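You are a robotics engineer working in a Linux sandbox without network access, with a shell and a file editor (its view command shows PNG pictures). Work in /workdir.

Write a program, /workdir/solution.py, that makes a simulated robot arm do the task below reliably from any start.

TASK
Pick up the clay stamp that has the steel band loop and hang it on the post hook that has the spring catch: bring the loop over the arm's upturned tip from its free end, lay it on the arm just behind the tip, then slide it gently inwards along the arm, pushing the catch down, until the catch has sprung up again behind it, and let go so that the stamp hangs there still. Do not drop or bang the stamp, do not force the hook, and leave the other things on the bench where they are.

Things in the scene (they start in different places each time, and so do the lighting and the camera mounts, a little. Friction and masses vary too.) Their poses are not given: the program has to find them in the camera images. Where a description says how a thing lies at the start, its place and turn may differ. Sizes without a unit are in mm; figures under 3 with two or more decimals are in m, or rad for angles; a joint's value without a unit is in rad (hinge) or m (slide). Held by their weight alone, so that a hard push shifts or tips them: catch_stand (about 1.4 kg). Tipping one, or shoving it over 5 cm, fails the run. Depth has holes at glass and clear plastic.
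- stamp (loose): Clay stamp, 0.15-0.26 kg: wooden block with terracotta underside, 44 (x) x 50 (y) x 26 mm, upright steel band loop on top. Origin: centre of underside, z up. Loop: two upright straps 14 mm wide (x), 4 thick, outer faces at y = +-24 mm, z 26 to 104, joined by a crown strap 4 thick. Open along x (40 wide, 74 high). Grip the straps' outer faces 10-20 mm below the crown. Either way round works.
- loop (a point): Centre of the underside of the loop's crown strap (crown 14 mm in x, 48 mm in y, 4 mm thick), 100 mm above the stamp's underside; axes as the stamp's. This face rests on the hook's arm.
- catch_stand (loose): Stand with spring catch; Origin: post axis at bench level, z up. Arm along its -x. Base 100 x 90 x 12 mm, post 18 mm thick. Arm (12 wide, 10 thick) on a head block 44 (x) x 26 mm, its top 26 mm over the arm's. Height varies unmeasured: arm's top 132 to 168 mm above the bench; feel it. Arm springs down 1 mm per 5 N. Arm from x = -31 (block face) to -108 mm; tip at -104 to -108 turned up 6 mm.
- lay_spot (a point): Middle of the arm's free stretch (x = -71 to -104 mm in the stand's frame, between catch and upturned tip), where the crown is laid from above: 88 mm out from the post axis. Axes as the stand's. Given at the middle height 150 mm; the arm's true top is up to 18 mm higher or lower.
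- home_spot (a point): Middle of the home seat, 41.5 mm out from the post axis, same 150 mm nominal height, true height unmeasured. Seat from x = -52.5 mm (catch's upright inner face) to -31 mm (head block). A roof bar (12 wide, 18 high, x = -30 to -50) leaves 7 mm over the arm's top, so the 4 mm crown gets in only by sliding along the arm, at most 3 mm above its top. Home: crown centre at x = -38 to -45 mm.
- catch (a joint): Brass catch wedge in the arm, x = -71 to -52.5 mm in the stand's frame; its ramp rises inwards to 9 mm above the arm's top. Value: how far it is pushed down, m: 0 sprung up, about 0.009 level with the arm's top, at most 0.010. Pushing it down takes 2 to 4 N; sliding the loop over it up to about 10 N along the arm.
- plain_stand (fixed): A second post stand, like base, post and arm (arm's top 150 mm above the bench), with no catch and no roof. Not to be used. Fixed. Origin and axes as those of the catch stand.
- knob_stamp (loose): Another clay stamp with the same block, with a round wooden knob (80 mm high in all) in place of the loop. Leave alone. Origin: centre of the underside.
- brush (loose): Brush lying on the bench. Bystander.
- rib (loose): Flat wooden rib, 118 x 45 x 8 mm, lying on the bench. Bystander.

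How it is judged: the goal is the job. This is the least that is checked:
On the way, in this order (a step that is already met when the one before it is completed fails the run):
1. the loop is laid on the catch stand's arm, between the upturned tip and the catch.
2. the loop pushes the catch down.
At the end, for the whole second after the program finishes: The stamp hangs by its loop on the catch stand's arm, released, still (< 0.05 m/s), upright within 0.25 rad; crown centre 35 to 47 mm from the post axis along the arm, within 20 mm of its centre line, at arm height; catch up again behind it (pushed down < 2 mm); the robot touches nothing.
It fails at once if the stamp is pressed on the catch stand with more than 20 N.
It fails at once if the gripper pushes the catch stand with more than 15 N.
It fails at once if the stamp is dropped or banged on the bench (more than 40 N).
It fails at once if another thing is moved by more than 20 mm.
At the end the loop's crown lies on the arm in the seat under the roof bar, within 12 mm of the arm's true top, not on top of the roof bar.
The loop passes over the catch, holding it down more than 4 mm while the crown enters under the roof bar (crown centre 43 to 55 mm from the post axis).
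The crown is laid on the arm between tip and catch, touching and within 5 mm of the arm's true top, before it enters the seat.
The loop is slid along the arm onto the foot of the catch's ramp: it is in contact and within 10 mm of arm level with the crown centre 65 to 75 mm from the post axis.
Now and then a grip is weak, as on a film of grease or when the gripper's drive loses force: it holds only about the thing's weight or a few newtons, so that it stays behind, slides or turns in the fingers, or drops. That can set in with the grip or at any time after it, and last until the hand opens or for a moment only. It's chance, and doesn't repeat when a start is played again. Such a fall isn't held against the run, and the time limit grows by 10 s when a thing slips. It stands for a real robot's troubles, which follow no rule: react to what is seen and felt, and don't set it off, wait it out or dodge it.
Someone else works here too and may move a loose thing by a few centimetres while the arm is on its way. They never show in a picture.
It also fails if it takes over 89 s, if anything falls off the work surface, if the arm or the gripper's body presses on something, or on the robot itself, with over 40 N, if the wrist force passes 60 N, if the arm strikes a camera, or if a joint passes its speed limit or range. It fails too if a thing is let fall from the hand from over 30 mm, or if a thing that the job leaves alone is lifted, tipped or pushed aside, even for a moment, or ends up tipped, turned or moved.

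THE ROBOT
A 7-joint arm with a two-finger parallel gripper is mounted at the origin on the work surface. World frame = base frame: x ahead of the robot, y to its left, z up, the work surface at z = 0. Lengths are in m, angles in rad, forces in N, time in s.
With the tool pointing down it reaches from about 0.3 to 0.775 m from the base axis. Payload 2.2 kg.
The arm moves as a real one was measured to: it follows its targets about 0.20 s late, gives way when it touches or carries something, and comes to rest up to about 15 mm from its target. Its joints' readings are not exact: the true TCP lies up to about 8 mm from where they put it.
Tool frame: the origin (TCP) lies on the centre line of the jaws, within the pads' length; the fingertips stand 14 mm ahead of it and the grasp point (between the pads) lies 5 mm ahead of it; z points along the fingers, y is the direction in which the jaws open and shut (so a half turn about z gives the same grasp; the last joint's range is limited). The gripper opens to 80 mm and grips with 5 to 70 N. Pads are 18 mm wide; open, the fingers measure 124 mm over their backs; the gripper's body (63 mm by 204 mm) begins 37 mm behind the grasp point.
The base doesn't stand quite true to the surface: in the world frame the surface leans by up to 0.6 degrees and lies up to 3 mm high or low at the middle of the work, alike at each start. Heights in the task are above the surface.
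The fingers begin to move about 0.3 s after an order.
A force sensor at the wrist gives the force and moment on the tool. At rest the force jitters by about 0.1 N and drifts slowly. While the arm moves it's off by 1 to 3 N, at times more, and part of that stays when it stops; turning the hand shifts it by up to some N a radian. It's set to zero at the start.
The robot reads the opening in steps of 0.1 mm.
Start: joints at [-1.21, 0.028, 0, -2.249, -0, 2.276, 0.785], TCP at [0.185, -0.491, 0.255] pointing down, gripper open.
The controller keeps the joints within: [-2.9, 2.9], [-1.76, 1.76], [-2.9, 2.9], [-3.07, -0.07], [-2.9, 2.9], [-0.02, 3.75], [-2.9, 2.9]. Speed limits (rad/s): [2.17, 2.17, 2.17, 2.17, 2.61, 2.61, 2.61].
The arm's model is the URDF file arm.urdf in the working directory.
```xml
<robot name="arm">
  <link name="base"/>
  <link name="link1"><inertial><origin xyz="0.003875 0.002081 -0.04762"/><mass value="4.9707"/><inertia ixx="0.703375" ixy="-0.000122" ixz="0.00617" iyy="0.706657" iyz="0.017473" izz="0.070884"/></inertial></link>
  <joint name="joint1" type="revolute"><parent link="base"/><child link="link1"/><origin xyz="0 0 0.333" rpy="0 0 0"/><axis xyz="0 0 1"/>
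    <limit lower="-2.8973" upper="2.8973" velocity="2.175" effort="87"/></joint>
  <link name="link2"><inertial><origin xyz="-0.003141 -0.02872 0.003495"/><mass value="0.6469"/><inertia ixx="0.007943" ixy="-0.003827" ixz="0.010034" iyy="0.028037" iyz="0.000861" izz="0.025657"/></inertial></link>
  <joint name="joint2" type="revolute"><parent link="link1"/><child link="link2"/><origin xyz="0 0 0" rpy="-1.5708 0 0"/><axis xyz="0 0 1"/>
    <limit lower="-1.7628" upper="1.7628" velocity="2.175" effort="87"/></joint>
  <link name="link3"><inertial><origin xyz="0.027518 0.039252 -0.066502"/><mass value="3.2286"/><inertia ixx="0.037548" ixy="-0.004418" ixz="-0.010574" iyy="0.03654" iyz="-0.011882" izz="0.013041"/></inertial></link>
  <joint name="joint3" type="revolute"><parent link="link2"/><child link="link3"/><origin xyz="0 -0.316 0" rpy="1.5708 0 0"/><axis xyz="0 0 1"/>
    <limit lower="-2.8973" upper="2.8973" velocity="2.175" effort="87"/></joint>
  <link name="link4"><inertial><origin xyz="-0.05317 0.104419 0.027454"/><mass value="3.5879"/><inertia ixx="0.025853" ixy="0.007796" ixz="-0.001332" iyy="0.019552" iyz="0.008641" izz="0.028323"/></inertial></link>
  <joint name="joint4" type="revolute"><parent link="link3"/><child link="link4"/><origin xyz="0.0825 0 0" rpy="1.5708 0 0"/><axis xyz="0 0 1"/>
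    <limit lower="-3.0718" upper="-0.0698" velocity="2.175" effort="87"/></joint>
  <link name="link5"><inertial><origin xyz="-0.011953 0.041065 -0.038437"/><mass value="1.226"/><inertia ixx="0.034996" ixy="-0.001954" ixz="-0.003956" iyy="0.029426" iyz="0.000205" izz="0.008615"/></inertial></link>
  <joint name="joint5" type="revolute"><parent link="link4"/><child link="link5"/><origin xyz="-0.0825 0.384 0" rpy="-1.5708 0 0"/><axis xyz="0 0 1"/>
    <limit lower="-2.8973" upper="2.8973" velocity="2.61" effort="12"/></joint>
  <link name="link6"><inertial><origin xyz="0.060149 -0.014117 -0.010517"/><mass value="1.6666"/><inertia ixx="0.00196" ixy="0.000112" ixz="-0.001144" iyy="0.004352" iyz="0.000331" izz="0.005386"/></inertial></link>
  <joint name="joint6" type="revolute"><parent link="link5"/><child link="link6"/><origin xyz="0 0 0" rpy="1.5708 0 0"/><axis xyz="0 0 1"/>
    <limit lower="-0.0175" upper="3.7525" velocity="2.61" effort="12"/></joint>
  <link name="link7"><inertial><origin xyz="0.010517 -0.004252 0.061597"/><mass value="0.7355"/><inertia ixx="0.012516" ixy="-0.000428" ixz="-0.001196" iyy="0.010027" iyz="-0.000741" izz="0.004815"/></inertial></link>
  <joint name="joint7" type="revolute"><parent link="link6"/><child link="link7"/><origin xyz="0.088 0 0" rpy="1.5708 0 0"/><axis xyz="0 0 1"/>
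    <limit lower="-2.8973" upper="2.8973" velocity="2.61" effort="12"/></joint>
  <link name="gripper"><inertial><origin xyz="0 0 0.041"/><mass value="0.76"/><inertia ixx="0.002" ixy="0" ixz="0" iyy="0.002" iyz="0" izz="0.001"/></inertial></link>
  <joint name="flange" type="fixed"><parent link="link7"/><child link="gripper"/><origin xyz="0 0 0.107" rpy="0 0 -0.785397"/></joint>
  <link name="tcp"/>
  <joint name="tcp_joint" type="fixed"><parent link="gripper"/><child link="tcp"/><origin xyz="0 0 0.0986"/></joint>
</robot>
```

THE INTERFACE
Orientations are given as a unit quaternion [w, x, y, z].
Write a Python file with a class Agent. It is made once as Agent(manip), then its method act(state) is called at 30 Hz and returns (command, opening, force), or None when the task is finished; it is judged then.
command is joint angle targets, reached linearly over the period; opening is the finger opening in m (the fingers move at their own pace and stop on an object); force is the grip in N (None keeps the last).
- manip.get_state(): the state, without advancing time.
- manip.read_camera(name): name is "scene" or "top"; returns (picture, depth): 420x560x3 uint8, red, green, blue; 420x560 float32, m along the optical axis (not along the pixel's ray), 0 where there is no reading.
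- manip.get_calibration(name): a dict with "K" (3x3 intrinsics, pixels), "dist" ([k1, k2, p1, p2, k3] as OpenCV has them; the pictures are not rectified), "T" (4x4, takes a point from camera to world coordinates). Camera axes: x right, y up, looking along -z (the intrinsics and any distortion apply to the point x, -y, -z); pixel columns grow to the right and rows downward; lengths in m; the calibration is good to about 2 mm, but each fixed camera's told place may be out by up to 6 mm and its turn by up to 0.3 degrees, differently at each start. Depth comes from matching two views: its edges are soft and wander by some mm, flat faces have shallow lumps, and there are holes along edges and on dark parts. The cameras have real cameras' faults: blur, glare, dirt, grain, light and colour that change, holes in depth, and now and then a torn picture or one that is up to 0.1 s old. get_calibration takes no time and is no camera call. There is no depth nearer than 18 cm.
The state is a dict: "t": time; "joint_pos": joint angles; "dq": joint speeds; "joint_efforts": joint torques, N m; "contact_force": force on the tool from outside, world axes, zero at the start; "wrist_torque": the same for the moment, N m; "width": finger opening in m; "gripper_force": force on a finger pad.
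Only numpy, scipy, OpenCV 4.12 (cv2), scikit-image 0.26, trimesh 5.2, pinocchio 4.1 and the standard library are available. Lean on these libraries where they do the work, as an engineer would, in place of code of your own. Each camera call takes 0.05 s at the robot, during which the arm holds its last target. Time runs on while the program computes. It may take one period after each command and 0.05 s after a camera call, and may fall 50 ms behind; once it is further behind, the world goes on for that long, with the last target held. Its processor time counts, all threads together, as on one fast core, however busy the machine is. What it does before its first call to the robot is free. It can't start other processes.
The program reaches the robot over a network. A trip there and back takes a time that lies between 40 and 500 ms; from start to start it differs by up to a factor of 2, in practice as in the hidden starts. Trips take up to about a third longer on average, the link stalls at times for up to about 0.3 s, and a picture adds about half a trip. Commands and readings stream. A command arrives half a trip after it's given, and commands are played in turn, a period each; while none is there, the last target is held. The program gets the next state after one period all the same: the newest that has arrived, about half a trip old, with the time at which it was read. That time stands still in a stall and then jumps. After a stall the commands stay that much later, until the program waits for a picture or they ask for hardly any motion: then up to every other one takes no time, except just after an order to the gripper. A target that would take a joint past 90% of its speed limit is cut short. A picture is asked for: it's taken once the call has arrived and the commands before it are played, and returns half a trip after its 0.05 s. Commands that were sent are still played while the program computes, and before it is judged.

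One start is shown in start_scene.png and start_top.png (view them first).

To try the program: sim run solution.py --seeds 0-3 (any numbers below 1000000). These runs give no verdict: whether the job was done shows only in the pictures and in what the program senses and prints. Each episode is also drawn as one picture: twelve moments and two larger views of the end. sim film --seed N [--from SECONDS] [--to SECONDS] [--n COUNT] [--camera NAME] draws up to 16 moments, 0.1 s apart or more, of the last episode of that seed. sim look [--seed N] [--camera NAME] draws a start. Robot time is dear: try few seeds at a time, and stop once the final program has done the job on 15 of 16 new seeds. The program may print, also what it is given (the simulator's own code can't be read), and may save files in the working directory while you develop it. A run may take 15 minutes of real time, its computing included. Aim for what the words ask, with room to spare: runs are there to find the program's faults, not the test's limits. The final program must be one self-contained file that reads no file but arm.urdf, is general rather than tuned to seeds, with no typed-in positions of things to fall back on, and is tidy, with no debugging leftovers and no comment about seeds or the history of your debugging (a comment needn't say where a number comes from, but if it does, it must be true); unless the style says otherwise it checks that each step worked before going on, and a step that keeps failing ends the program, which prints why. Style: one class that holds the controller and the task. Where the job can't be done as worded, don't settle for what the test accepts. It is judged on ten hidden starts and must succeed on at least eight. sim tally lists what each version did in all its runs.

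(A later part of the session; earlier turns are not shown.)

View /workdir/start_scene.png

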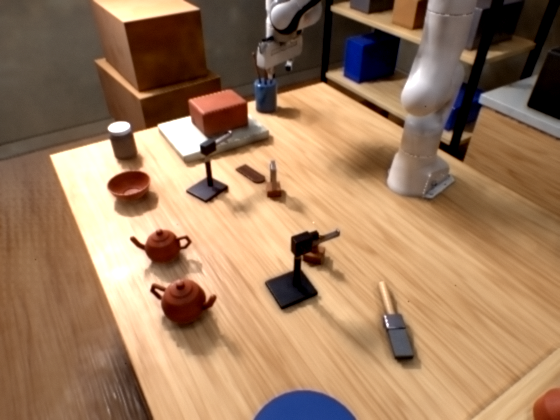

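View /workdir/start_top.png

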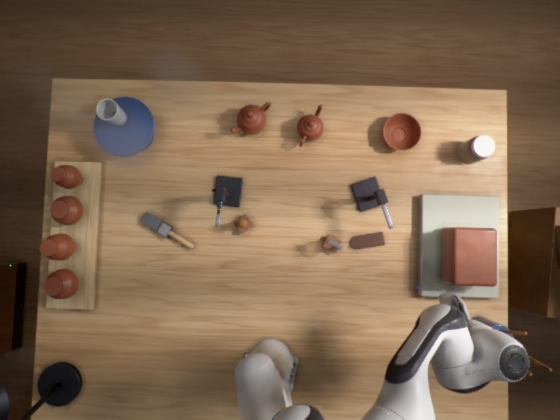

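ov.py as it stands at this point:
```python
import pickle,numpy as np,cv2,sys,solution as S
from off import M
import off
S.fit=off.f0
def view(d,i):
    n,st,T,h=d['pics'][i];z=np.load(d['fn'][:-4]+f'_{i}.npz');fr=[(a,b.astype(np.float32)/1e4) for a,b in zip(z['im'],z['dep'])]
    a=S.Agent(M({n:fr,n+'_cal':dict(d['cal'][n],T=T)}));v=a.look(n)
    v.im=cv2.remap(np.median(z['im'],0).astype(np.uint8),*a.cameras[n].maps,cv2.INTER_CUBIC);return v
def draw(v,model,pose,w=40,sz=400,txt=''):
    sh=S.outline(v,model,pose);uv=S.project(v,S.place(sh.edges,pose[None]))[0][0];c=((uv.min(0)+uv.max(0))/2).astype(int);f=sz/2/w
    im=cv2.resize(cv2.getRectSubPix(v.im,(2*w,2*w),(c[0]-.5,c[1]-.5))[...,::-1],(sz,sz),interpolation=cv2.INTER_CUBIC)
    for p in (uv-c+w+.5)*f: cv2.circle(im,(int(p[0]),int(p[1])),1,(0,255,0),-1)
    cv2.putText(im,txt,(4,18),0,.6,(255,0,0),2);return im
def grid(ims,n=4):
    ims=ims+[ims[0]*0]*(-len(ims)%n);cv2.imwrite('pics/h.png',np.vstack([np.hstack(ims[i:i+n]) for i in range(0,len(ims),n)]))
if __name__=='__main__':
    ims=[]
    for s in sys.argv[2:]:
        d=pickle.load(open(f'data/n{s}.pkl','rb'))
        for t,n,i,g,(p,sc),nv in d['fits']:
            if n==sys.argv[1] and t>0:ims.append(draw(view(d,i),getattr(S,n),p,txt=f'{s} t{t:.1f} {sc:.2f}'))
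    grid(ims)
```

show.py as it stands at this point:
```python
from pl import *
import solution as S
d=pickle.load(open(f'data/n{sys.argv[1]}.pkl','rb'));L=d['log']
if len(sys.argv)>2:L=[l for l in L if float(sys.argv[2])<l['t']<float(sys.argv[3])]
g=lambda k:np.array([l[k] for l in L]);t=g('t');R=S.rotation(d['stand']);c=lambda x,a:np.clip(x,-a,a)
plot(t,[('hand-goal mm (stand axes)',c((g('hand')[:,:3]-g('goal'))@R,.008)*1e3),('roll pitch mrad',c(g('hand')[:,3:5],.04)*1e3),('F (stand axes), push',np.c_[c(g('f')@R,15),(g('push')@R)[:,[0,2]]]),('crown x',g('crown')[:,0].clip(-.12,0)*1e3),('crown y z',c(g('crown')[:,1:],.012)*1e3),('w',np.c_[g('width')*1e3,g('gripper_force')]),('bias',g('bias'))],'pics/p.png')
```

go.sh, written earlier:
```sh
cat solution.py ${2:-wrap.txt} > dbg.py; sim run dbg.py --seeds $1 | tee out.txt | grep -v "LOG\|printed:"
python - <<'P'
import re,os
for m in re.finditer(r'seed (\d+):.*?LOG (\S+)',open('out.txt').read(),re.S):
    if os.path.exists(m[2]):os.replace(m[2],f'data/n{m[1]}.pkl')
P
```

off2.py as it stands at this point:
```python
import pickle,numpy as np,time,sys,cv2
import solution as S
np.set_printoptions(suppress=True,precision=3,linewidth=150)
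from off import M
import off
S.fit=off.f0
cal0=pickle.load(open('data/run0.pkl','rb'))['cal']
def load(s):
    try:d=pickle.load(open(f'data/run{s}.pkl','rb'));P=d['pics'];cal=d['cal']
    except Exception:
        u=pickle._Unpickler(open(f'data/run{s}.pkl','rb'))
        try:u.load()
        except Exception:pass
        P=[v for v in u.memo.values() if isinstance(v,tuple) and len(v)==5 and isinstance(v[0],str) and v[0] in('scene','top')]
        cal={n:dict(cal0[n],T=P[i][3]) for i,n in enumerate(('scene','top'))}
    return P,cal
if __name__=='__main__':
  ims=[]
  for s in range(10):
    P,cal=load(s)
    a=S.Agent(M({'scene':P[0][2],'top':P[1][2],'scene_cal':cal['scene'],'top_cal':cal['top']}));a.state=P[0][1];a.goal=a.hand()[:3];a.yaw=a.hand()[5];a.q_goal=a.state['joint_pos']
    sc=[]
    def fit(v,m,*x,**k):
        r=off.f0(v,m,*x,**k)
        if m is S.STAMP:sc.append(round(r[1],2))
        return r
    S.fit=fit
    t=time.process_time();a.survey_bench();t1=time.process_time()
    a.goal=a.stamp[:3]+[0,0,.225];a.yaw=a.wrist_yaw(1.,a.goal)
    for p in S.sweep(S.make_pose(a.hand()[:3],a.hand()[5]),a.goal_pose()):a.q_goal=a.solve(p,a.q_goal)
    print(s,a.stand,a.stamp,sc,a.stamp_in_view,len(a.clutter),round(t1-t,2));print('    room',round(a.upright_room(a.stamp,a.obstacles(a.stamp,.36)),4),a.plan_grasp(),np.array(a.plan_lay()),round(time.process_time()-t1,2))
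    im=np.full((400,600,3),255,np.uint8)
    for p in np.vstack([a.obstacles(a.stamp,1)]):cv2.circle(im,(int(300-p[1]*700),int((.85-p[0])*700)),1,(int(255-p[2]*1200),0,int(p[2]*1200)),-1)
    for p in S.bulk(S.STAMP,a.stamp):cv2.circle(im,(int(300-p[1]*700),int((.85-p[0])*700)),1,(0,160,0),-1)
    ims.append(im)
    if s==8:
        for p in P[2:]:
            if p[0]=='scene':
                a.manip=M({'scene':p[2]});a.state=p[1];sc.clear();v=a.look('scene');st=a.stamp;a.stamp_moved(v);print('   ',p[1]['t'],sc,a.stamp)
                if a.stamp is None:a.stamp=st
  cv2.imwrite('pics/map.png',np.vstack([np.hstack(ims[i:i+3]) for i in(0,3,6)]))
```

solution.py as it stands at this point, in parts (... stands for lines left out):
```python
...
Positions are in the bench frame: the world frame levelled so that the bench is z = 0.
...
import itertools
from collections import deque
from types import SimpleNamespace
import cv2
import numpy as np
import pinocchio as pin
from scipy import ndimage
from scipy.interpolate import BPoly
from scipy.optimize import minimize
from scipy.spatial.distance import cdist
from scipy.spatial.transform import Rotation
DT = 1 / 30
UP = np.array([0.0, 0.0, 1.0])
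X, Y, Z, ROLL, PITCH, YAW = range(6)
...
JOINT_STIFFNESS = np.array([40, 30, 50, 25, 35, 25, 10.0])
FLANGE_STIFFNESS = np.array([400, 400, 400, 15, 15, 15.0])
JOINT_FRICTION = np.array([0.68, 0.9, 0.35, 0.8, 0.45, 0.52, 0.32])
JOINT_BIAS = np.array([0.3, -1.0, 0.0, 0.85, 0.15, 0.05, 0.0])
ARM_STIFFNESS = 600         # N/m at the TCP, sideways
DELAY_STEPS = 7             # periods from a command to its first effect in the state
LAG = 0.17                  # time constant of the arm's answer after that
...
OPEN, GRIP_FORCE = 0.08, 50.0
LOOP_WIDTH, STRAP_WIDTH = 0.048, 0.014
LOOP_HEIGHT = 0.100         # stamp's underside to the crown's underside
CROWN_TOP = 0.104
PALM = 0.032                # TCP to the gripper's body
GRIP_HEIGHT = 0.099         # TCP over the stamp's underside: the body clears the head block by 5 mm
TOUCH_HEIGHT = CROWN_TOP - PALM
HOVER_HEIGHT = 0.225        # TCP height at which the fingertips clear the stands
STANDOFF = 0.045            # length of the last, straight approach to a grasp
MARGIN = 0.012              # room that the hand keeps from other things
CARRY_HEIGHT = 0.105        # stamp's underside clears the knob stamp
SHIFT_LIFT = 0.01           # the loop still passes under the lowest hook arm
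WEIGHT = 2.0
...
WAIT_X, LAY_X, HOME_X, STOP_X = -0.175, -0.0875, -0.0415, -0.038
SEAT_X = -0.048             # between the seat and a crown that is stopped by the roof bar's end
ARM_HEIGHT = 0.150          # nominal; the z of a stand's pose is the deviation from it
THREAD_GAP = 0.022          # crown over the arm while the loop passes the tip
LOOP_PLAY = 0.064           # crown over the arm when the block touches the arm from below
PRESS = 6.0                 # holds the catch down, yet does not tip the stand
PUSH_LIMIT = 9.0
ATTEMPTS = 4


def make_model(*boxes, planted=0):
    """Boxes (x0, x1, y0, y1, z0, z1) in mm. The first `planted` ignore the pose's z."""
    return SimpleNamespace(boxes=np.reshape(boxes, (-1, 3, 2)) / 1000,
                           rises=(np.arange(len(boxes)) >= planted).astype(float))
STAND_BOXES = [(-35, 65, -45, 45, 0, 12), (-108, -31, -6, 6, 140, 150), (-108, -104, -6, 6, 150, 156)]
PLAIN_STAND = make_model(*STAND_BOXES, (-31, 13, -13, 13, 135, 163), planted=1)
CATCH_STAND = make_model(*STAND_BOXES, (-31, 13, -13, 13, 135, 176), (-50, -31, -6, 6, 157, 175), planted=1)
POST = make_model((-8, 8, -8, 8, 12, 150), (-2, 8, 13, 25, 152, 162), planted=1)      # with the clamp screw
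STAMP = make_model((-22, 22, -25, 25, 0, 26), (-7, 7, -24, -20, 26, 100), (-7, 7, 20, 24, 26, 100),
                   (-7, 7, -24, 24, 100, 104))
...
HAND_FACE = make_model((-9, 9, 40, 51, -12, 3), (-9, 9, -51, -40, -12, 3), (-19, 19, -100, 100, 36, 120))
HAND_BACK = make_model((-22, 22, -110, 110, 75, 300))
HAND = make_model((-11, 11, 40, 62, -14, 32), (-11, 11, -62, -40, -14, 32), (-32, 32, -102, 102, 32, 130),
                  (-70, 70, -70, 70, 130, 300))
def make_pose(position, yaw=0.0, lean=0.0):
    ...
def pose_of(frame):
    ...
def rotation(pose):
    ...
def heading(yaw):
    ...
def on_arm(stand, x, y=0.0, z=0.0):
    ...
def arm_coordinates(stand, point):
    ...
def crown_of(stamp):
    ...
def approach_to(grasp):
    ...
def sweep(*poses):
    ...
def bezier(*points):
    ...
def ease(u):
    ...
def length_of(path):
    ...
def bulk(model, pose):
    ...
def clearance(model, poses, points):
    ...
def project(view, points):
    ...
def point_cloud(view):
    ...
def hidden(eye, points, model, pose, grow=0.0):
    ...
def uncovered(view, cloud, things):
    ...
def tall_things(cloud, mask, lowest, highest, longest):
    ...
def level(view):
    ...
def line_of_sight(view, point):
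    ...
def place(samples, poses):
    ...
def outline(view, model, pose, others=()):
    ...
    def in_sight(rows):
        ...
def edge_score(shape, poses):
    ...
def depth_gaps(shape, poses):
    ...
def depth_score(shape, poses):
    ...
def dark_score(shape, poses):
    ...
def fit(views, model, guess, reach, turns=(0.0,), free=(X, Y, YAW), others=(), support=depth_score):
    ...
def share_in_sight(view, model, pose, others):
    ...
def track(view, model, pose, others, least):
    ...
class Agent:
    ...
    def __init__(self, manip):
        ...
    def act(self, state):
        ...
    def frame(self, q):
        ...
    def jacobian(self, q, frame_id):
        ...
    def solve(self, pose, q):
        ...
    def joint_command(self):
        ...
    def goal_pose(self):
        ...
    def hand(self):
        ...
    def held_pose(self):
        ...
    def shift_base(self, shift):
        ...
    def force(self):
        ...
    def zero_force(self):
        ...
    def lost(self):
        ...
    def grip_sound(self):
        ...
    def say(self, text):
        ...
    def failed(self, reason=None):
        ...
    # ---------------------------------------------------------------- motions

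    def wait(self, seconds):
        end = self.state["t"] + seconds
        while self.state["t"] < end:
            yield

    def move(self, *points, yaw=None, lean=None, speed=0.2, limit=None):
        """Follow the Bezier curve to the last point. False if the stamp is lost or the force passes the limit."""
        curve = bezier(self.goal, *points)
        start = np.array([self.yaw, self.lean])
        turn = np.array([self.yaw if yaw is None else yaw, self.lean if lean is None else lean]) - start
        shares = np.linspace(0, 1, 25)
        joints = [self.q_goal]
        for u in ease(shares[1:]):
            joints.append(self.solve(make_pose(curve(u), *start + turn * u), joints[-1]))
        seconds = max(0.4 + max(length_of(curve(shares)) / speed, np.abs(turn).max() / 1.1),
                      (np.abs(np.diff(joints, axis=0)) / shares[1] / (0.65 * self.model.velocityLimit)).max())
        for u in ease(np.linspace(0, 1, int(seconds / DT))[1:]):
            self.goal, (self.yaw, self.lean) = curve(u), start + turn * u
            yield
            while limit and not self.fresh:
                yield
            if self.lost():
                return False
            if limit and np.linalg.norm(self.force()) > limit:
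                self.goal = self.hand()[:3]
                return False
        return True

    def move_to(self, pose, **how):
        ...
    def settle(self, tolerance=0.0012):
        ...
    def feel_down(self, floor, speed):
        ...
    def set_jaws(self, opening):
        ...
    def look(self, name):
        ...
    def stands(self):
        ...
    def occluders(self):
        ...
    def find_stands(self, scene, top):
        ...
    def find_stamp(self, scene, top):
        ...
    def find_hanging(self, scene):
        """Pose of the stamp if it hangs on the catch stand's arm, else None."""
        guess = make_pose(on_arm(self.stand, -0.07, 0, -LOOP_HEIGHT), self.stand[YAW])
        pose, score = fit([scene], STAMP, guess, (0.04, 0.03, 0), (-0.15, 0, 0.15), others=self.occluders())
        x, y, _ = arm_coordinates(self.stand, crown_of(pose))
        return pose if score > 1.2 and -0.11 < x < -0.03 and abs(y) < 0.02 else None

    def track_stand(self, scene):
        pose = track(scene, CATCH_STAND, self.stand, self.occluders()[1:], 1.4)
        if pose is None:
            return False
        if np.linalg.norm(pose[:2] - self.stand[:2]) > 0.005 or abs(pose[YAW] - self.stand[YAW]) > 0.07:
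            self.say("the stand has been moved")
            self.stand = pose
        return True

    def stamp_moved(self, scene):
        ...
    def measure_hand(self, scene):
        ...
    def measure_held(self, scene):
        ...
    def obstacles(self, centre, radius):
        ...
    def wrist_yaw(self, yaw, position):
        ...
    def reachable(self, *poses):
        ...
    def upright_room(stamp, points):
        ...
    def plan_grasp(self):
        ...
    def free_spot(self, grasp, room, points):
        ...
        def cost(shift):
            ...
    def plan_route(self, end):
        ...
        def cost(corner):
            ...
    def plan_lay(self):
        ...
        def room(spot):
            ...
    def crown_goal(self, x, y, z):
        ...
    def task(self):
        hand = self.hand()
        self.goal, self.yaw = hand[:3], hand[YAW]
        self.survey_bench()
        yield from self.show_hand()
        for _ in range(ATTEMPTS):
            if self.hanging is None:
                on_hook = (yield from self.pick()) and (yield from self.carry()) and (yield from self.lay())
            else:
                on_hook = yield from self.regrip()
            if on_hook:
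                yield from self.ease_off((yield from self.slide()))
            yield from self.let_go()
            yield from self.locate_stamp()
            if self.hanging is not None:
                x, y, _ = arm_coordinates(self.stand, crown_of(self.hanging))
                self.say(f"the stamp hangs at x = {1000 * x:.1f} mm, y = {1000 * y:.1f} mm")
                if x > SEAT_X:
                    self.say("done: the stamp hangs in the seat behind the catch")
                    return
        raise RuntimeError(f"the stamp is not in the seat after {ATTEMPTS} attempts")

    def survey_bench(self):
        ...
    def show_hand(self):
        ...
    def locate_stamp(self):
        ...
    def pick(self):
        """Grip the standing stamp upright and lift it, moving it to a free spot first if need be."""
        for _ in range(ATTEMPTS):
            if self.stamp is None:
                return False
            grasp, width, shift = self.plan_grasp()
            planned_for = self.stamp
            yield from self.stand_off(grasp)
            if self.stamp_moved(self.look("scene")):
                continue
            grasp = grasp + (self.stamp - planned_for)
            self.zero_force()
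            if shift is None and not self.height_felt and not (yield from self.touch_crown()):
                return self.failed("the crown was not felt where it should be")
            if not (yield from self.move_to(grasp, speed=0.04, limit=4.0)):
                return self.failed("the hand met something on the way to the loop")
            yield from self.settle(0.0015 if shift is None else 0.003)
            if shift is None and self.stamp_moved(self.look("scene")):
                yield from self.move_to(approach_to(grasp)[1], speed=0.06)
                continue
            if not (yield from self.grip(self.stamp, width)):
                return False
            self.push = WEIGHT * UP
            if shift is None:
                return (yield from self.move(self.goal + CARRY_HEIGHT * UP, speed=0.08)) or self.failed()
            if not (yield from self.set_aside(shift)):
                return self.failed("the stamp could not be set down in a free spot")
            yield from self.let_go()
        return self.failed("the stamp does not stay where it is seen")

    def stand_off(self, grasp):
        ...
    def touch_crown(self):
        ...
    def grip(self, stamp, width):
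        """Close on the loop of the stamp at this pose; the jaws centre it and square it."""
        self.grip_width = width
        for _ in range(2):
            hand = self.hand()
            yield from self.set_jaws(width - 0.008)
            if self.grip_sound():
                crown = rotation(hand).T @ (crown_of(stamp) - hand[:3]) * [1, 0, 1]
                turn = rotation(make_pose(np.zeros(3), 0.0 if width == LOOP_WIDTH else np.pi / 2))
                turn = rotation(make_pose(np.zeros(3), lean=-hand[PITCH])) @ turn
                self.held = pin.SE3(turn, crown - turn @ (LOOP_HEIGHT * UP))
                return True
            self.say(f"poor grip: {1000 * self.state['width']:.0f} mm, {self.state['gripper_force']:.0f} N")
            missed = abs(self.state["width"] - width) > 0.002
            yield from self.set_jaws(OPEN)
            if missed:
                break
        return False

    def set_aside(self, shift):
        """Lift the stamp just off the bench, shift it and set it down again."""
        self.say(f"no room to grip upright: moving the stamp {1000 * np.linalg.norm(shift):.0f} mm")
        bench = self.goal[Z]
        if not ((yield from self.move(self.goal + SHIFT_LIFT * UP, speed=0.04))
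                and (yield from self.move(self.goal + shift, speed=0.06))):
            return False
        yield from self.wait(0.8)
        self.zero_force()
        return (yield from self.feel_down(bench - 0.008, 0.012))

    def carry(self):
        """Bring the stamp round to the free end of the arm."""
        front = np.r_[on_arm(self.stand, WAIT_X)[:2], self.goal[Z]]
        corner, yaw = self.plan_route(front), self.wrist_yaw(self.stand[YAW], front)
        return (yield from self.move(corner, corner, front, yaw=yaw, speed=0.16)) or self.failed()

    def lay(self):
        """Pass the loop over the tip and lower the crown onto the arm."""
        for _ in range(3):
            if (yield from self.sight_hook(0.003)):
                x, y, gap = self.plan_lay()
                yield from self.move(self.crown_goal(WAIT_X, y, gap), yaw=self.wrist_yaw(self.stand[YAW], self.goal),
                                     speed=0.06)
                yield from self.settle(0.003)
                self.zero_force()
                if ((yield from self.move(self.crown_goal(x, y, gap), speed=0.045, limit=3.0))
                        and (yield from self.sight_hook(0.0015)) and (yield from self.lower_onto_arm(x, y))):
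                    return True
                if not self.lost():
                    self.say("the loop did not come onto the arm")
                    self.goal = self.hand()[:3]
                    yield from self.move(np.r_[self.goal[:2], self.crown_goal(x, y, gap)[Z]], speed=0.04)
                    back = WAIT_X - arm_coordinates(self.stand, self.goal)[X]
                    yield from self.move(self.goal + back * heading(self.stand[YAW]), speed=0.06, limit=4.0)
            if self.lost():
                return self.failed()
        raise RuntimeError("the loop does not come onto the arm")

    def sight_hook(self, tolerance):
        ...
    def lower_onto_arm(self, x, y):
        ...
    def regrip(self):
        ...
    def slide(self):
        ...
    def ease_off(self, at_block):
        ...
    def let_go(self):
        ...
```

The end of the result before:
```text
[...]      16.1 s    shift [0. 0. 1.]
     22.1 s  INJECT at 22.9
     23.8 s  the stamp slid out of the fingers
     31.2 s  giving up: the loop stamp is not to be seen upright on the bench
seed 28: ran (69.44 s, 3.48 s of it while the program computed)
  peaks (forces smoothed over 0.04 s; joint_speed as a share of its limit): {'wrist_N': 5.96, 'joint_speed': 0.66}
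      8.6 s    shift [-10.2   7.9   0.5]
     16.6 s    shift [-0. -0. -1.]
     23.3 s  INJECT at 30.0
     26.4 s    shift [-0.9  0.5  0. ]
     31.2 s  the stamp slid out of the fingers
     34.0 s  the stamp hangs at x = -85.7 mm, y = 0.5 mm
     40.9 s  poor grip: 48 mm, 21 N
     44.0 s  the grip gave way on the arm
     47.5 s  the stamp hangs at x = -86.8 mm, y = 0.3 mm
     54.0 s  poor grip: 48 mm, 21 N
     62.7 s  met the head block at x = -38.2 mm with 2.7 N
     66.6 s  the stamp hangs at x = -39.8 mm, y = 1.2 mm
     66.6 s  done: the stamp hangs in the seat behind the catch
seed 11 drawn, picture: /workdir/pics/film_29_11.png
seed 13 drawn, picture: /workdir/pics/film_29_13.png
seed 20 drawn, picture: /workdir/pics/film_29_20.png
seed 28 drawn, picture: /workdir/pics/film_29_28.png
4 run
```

```bash
cd /workdir; cat > t10.py <<'E'
from ov import *
ims=[]
for s,c in((13,None),(20,None)):
    d=pickle.load(open(f'data/n{s}.pkl','rb'));l=[x for x in d['log'] if np.isfinite(x['crown'][0])][-1];c=l['hand'][:3]*[1,1,0];print(s,l['hand'])
    for i in(-2,-1):
        v=view(d,len(d['pics'])+i);u=S.project(v,c)[0].astype(int);w=60
        im=v.im[u[1]-w:u[1]+w,u[0]-w:u[0]+w,::-1];h=S.point_cloud(v)[u[1]-w:u[1]+w,u[0]-w:u[0]+w,2]
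        ims+=[cv2.resize(im,(480,480),interpolation=cv2.INTER_CUBIC),cv2.resize(cv2.applyColorMap(np.clip(np.nan_to_num(h)/.08*255,0,255).astype(np.uint8),cv2.COLORMAP_TURBO),(480,480),interpolation=0)]
grid(ims)
E
python t10.py; sim film --seed 13 --from 27 --to 28.5 --n 12 --camera scene; python show.py 28 36 64
```

View /workdir/pics/h.png

View /workdir/pics/p.png

```text
13 [ 0.4214 -0.1545  0.1934 -0.0009 -0.0106 -0.1484]
20 [ 0.4178  0.0015  0.2068  0.0012 -0.0046  0.2284]
picture: /workdir/pics/part_3_13.png
```

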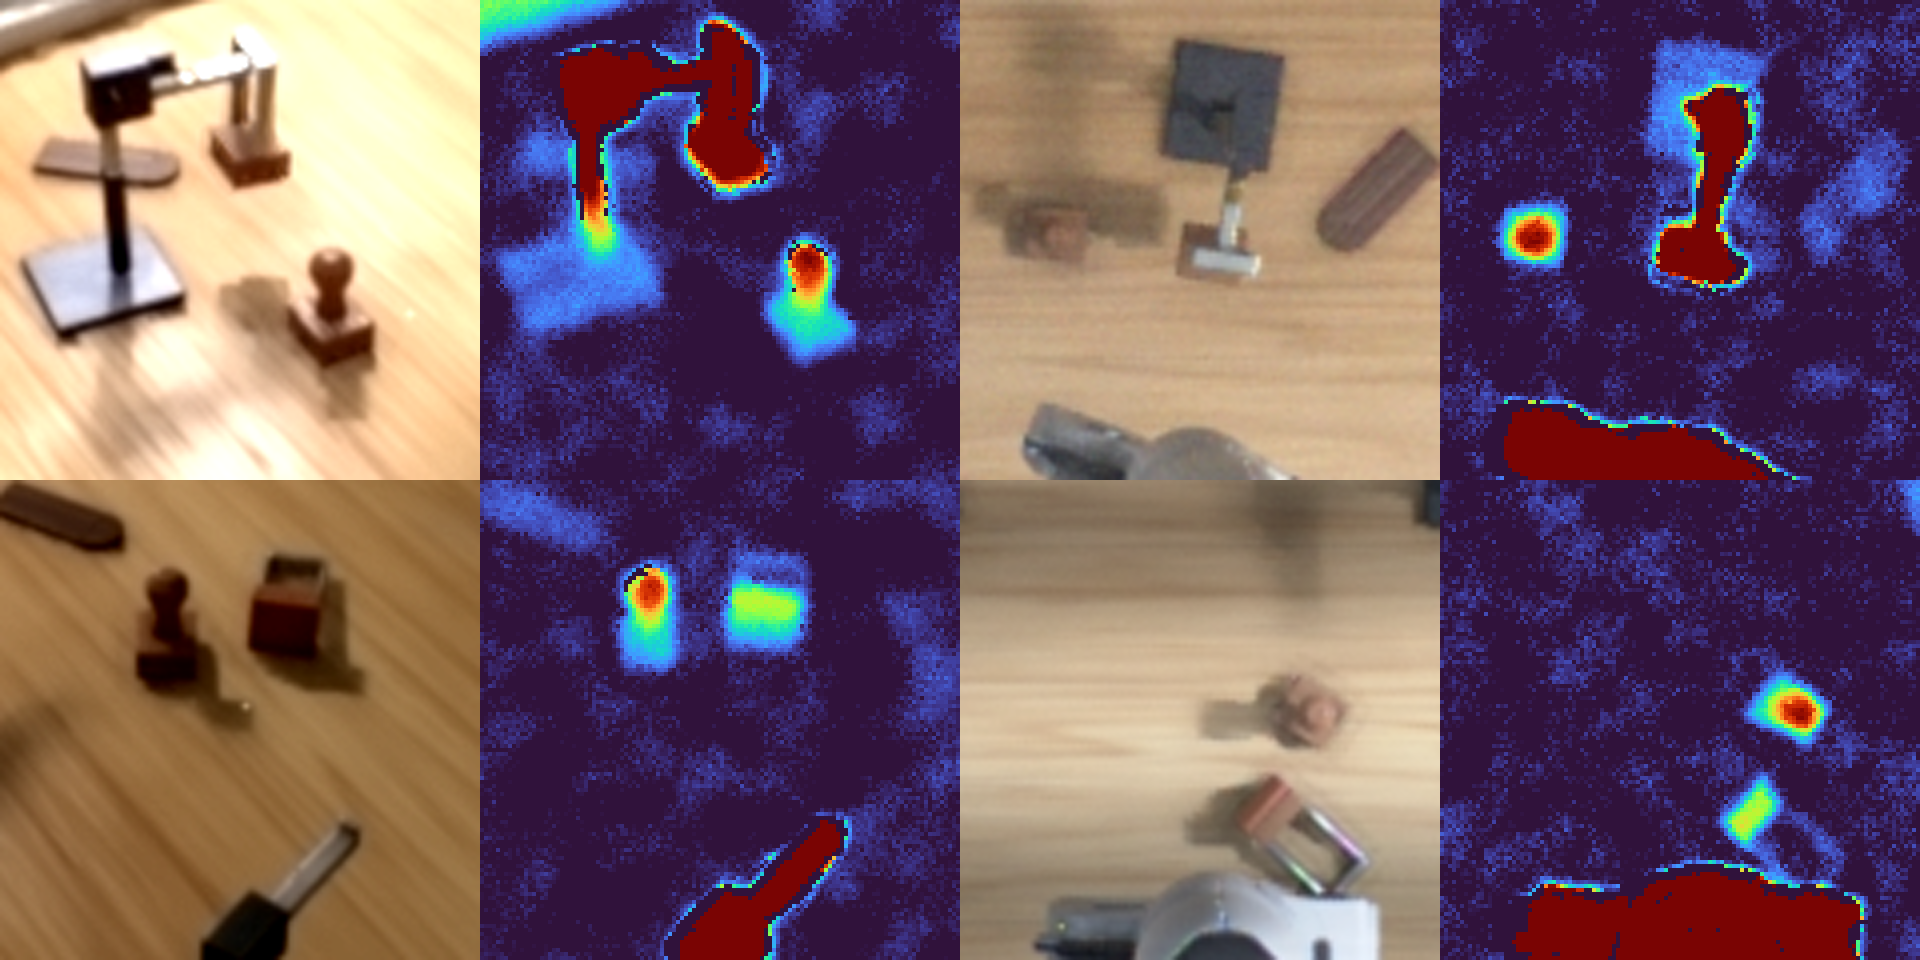

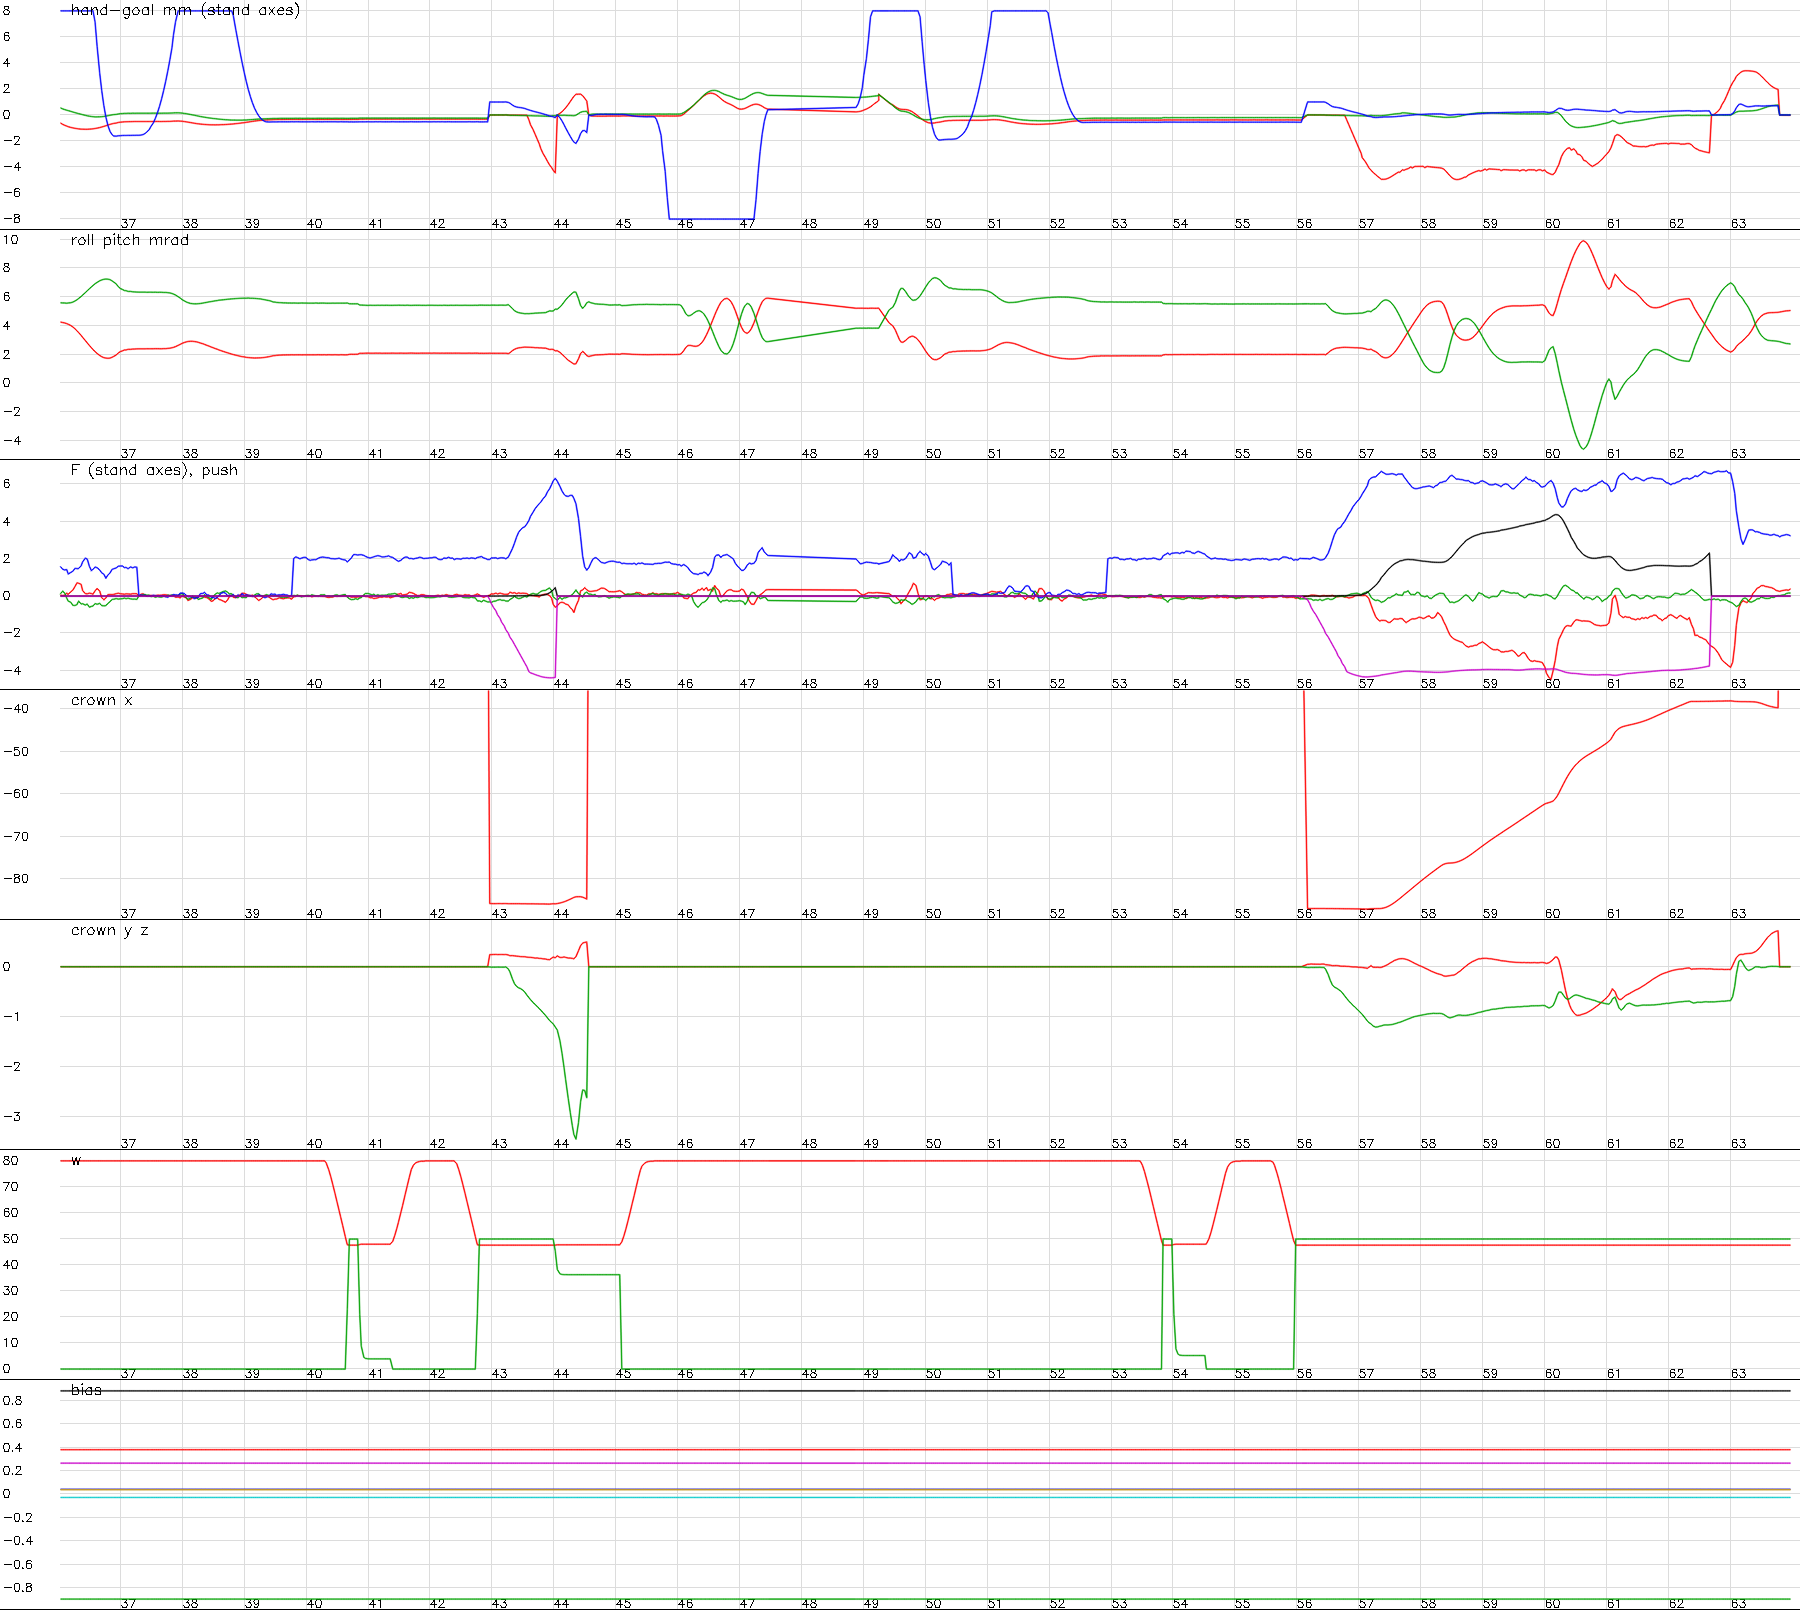

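```bash
cd /workdir; python - <<'E'
s=open('solution.py').read()
def rep(a,b):
    global s
    assert s.count(a)==1,(s.count(a),a);s=s.replace(a,b)
def cut(a,b,new):
    global s
    i=s.index(a);j=s.index(b,i);s=s[:i]+new+s[j:]
rep("ATTEMPTS = 4","ATTEMPTS = 5")
cut("        guess = make_pose(on_arm(self.stand, -0.07","    def track_stand",'''        guess = make_pose(on_arm(self.stand, -0.077, 0, -LOOP_HEIGHT), self.stand[YAW])
        pose, score = fit([scene], STAMP, guess, (0.046, 0.034, 0), (-0.15, 0, 0.15), others=self.occluders())
        if arm_coordinates(self.stand, crown_of(pose))[X] < -0.102:     # it can only rest on top of the tip
            sight = line_of_sight(scene, pose[:3])
            pose[:3] += sight * 0.006 / sight[Z]
        x, y, _ = arm_coordinates(self.stand, crown_of(pose))
        return pose if score > 1.2 and -0.12 < x < -0.03 and abs(y) < 0.02 else None

''')
rep('''speed=0.2, limit=None):
        """Follow the Bezier curve to the last point. False if the stamp is lost or the force passes the limit."""
''','''speed=0.2, limit=None, firm=False):
        """Follow the Bezier curve to the last point.

        Stops with False if the stamp is lost, the force passes the limit, or a grip that has to be firm weakens.
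        """
''')
rep('''            if self.lost():
                return False
            if limit and''','''            if self.lost() or (firm and not self.grip_sound()):
                return False
            if limit and''')
cut("            if not (yield from self.grip(self.stamp, width)):","            yield from self.let_go()\n        return self.failed(\"the stamp does",'''            if shift is None:
                return (yield from self.lift(grasp))
            if not (yield from self.set_aside(width, shift)):
                return self.failed("the stamp could not be moved to a free spot")
''')
rep('''        self.grip_width = width
        for _ in range(2):''','''        self.grip_width = width
        for _ in range(3):''')
cut("    def set_aside(","        bench = self.goal[Z]",'''    def lift(self, grasp):
        """Grip the stamp and raise it. If the grip weakens on the way up, set it back and grip again."""
        for _ in range(3):
            if not (yield from self.grip(self.stamp, LOOP_WIDTH)):
                return False
            self.push = WEIGHT * UP
            if (yield from self.move(grasp[:3] + CARRY_HEIGHT * UP, speed=0.07, firm=True)):
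                return True
            if self.lost() or not (yield from self.move(grasp[:3], speed=0.06)):
                break
            self.say("the grip weakened: the stamp is set back")
            yield from self.wait(0.4)
            if self.lost():
                break
            self.push, self.held = np.zeros(3), None
            yield from self.set_jaws(OPEN)
            yield from self.settle(0.0015)
        return self.failed("the grip does not hold")

    def set_aside(self, width, shift):
        """Grip the stamp, lift it just off the bench, shift it and set it down again."""
        self.say(f"no room to grip upright: moving the stamp {1000 * np.linalg.norm(shift):.0f} mm")
        if not (yield from self.grip(self.stamp, width)):
            return False
        self.push = WEIGHT * UP
''')
rep("yaw=yaw, speed=0.16)) or","yaw=yaw, speed=0.11)) or")
open('solution.py','w').write(s)
E
cat > t11.py <<'E'
from ov import *
d=pickle.load(open('data/n13.pkl','rb'));a=S.Agent(None);a.stand=d['stand']
for i,(n,st,T,h) in enumerate(d['pics']):
    if n=='scene' and st['t']>28:
        a.state=st;p=a.find_hanging(view(d,i));print(st['t'],None if p is None else S.arm_coordinates(a.stand,S.crown_of(p)))
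for s in(4,):
    L=pickle.load(open(f'data/run{s}.pkl','rb'))['log'];g=np.array([l['gripper_force'] for l in L]);print([(round(L[i]['t'],1),round(g[i+1])) for i in np.nonzero(abs(np.diff(g))>3)[0]])
L=pickle.load(open(f'data/n2.pkl','rb'))['log'];g=np.array([l['gripper_force'] for l in L]);print([(round(L[i]['t'],1),round(g[i+1])) for i in np.nonzero(abs(np.diff(g))>3)[0]])
E
python t11.py; bash go.sh 38,100-106
```

```text
29.95 [-0.1125 -0.0003  0.006 ]
29.95 [-0.1121 -0.0002  0.006 ]
33.775 [-0.1146 -0.0005  0.006 ]
33.775 [-0.1076  0.0012  0.006 ]
33.775 [-0.1071  0.0012  0.006 ]
[(19.3, 50), (22.2, 39), (36.5, 0), (45.0, 50), (52.4, 0)]
[(19.3, 21), (19.4, 50), (24.4, 0), (46.6, 50), (46.8, 12), (46.9, 7), (47.8, 0), (48.5, 8), (48.5, 0), (60.1, 50), (84.6, 24), (84.6, 0)]
seed 38: ran (63.21 s, 3.38 s of it while the program computed)
  peaks (forces smoothed over 0.04 s; joint_speed as a share of its limit): {'wrist_N': 6.84, 'joint_speed': 0.66}; upsets: ['stamp was moved 34 mm at 6.4 s']
      8.0 s    shift [-10.3  -4.6  -2.4]
      8.0 s  the stamp has been moved
     15.1 s  no room to grip upright: moving the stamp 60 mm
     30.1 s    shift [-0.  -0.  -0.5]
     40.0 s    shift [0.1 0.5 0. ]
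     46.2 s    shift [-0.4  0.   0. ]
     49.7 s  laid on the arm, +0.3 mm from the height seen
     56.3 s  met the head block at x = -39.3 mm with 2.8 N
     60.3 s  the stamp hangs at x = -39.9 mm, y = 0.2 mm
     60.3 s  done: the stamp hangs in the seat behind the catch
seed 100: ran (51.19 s, 3.01 s of it while the program computed)
  peaks (forces smoothed over 0.04 s; joint_speed as a share of its limit): {'wrist_N': 6.37, 'joint_speed': 0.66}
      8.1 s    shift [-6.7  4.5 -4.5]
     16.6 s    shift [0.  0.  0.2]
     27.7 s    shift [-1.7 -1.3  0. ]
     34.1 s    shift [-1.   0.4  0. ]
     37.9 s  laid on the arm, -2.2 mm from the height seen
     44.0 s  met the head block at x = -41.8 mm with 2.7 N
     48.2 s  the stamp hangs at x = -40.8 mm, y = 1.2 mm
     48.2 s  done: the stamp hangs in the seat behind the catch
seed 101: ran (62.5 s, 3.39 s of it while the program computed)
  peaks (forces smoothed over 0.04 s; joint_speed as a share of its limit): {'wrist_N': 6.17, 'joint_speed': 0.67}
      6.1 s    shift [ 4.3  9.1 -4.3]
     13.2 s  no room to grip upright: moving the stamp 40 mm
     30.8 s    shift [0.  0.  2.1]
     39.5 s    shift [-0.3  1.1  0. ]
     45.7 s    shift [-1.   1.4  0. ]
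     49.0 s  laid on the arm, +1.7 mm from the height seen
     55.6 s  met the head block at x = -37.8 mm with 2.9 N
     59.7 s  the stamp hangs at x = -38.8 mm, y = -1.4 mm
     59.7 s  done: the stamp hangs in the seat behind the catch
seed 102: ran (45.6 s, 2.81 s of it while the program computed)
  peaks (forces smoothed over 0.04 s; joint_speed as a share of its limit): {'wrist_N': 6.19, 'joint_speed': 0.48}; upsets: ['stamp was moved 26 mm at 4.4 s']
      5.6 s    shift [-6.8  0.6 -0.2]
      5.6 s  the stamp has been moved
     12.4 s    shift [-0.  -0.  -0.3]
     23.6 s    shift [-8.8 -1.6  0. ]
     29.4 s    shift [0.3 0.4 0. ]
     33.3 s  laid on the arm, -4.9 mm from the height seen
     39.1 s  met the head block at x = -42.8 mm with 2.6 N
     43.1 s  the stamp hangs at x = -40.1 mm, y = 3.9 mm
     43.1 s  done: the stamp hangs in the seat behind the catch
seed 103: ran (49.66 s, 2.63 s of it while the program computed)
  peaks (forces smoothed over 0.04 s; joint_speed as a share of its limit): {'wrist_N': 5.77, 'joint_speed': 0.65}; upsets: ['stamp was moved 18 mm at 5.9 s']
      7.2 s    shift [-6.5  0.7 -2.3]
      7.2 s  the stamp has been moved
     14.7 s    shift [0.  0.  1.1]
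     26.6 s    shift [3.5 4.6 0. ]
     32.6 s    shift [-1.3  0.5  0. ]
     36.0 s  laid on the arm, -0.7 mm from the height seen
     42.8 s  met the head block at x = -38.0 mm with 2.9 N
     46.9 s  the stamp hangs at x = -38.5 mm, y = -1.2 mm
     46.9 s  done: the stamp hangs in the seat behind the catch
seed 104: ran (47.65 s, 2.87 s of it while the program computed)
  peaks (forces smoothed over 0.04 s; joint_speed as a share of its limit): {'wrist_N': 5.89, 'joint_speed': 0.65}
      6.9 s    shift [-4.7  3.7 -4.1]
     14.9 s    shift [0.  0.  1.1]
     25.1 s    shift [-2.  1.  0.]
     30.8 s    shift [-0.1  1.5  0. ]
     34.5 s  laid on the arm, -2.9 mm from the height seen
     40.9 s  met the head block at x = -39.1 mm with 2.7 N
     44.9 s  the stamp hangs at x = -39.5 mm, y = 1.6 mm
     44.9 s  done: the stamp hangs in the seat behind the catch
seed 105: ran (50.95 s, 2.75 s of it while the program computed)
  peaks (forces smoothed over 0.04 s; joint_speed as a share of its limit): {'wrist_N': 6.16, 'joint_speed': 0.67}; upsets: ['stamp was moved 29 mm at 5.7 s']
      6.4 s    shift [-5.7 -0.3 -1.7]
      6.4 s  the stamp has been moved
     15.5 s    shift [0.  0.  0.8]
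     27.6 s    shift [-5.7 -1.8  0. ]
     33.8 s    shift [-0.2  0.9  0. ]
     37.6 s  laid on the arm, -3.2 mm from the height seen
     43.8 s  met the head block at x = -41.4 mm with 2.9 N
     47.9 s  the stamp hangs at x = -40.4 mm, y = 2.1 mm
     47.9 s  done: the stamp hangs in the seat behind the catch
seed 106: ran (60.95 s, 3.17 s of it while the program computed)
  peaks (forces smoothed over 0.04 s; joint_speed as a share of its limit): {'wrist_N': 5.79, 'joint_speed': 0.66}
      6.4 s    shift [-0.7  0.2 -2.5]
     13.5 s  no room to grip upright: moving the stamp 40 mm
     27.6 s    shift [0.  0.  0.4]
     38.0 s    shift [-0.2  4.3  0. ]
     44.2 s    shift [-1.2  0.1  0. ]
     47.5 s  laid on the arm, +0.1 mm from the height seen
     54.1 s  met the head block at x = -39.7 mm with 3.0 N
     58.2 s  the stamp hangs at x = -41.1 mm, y = 1.5 mm
     58.2 s  done: the stamp hangs in the seat behind the catch
seed 38 drawn, picture: /workdir/pics/film_37_38.png
seed 100 drawn, picture: /workdir/pics/film_37_100.png
seed 101 drawn, picture: /workdir/pics/film_37_101.png
seed 102 drawn, picture: /workdir/pics/film_37_102.png
seed 103 drawn, picture: /workdir/pics/film_37_103.png
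seed 104 drawn, picture: /workdir/pics/film_37_104.png
seed 105 drawn, picture: /workdir/pics/film_37_105.png
seed 106 drawn, picture: /workdir/pics/film_37_106.png
8 run
```

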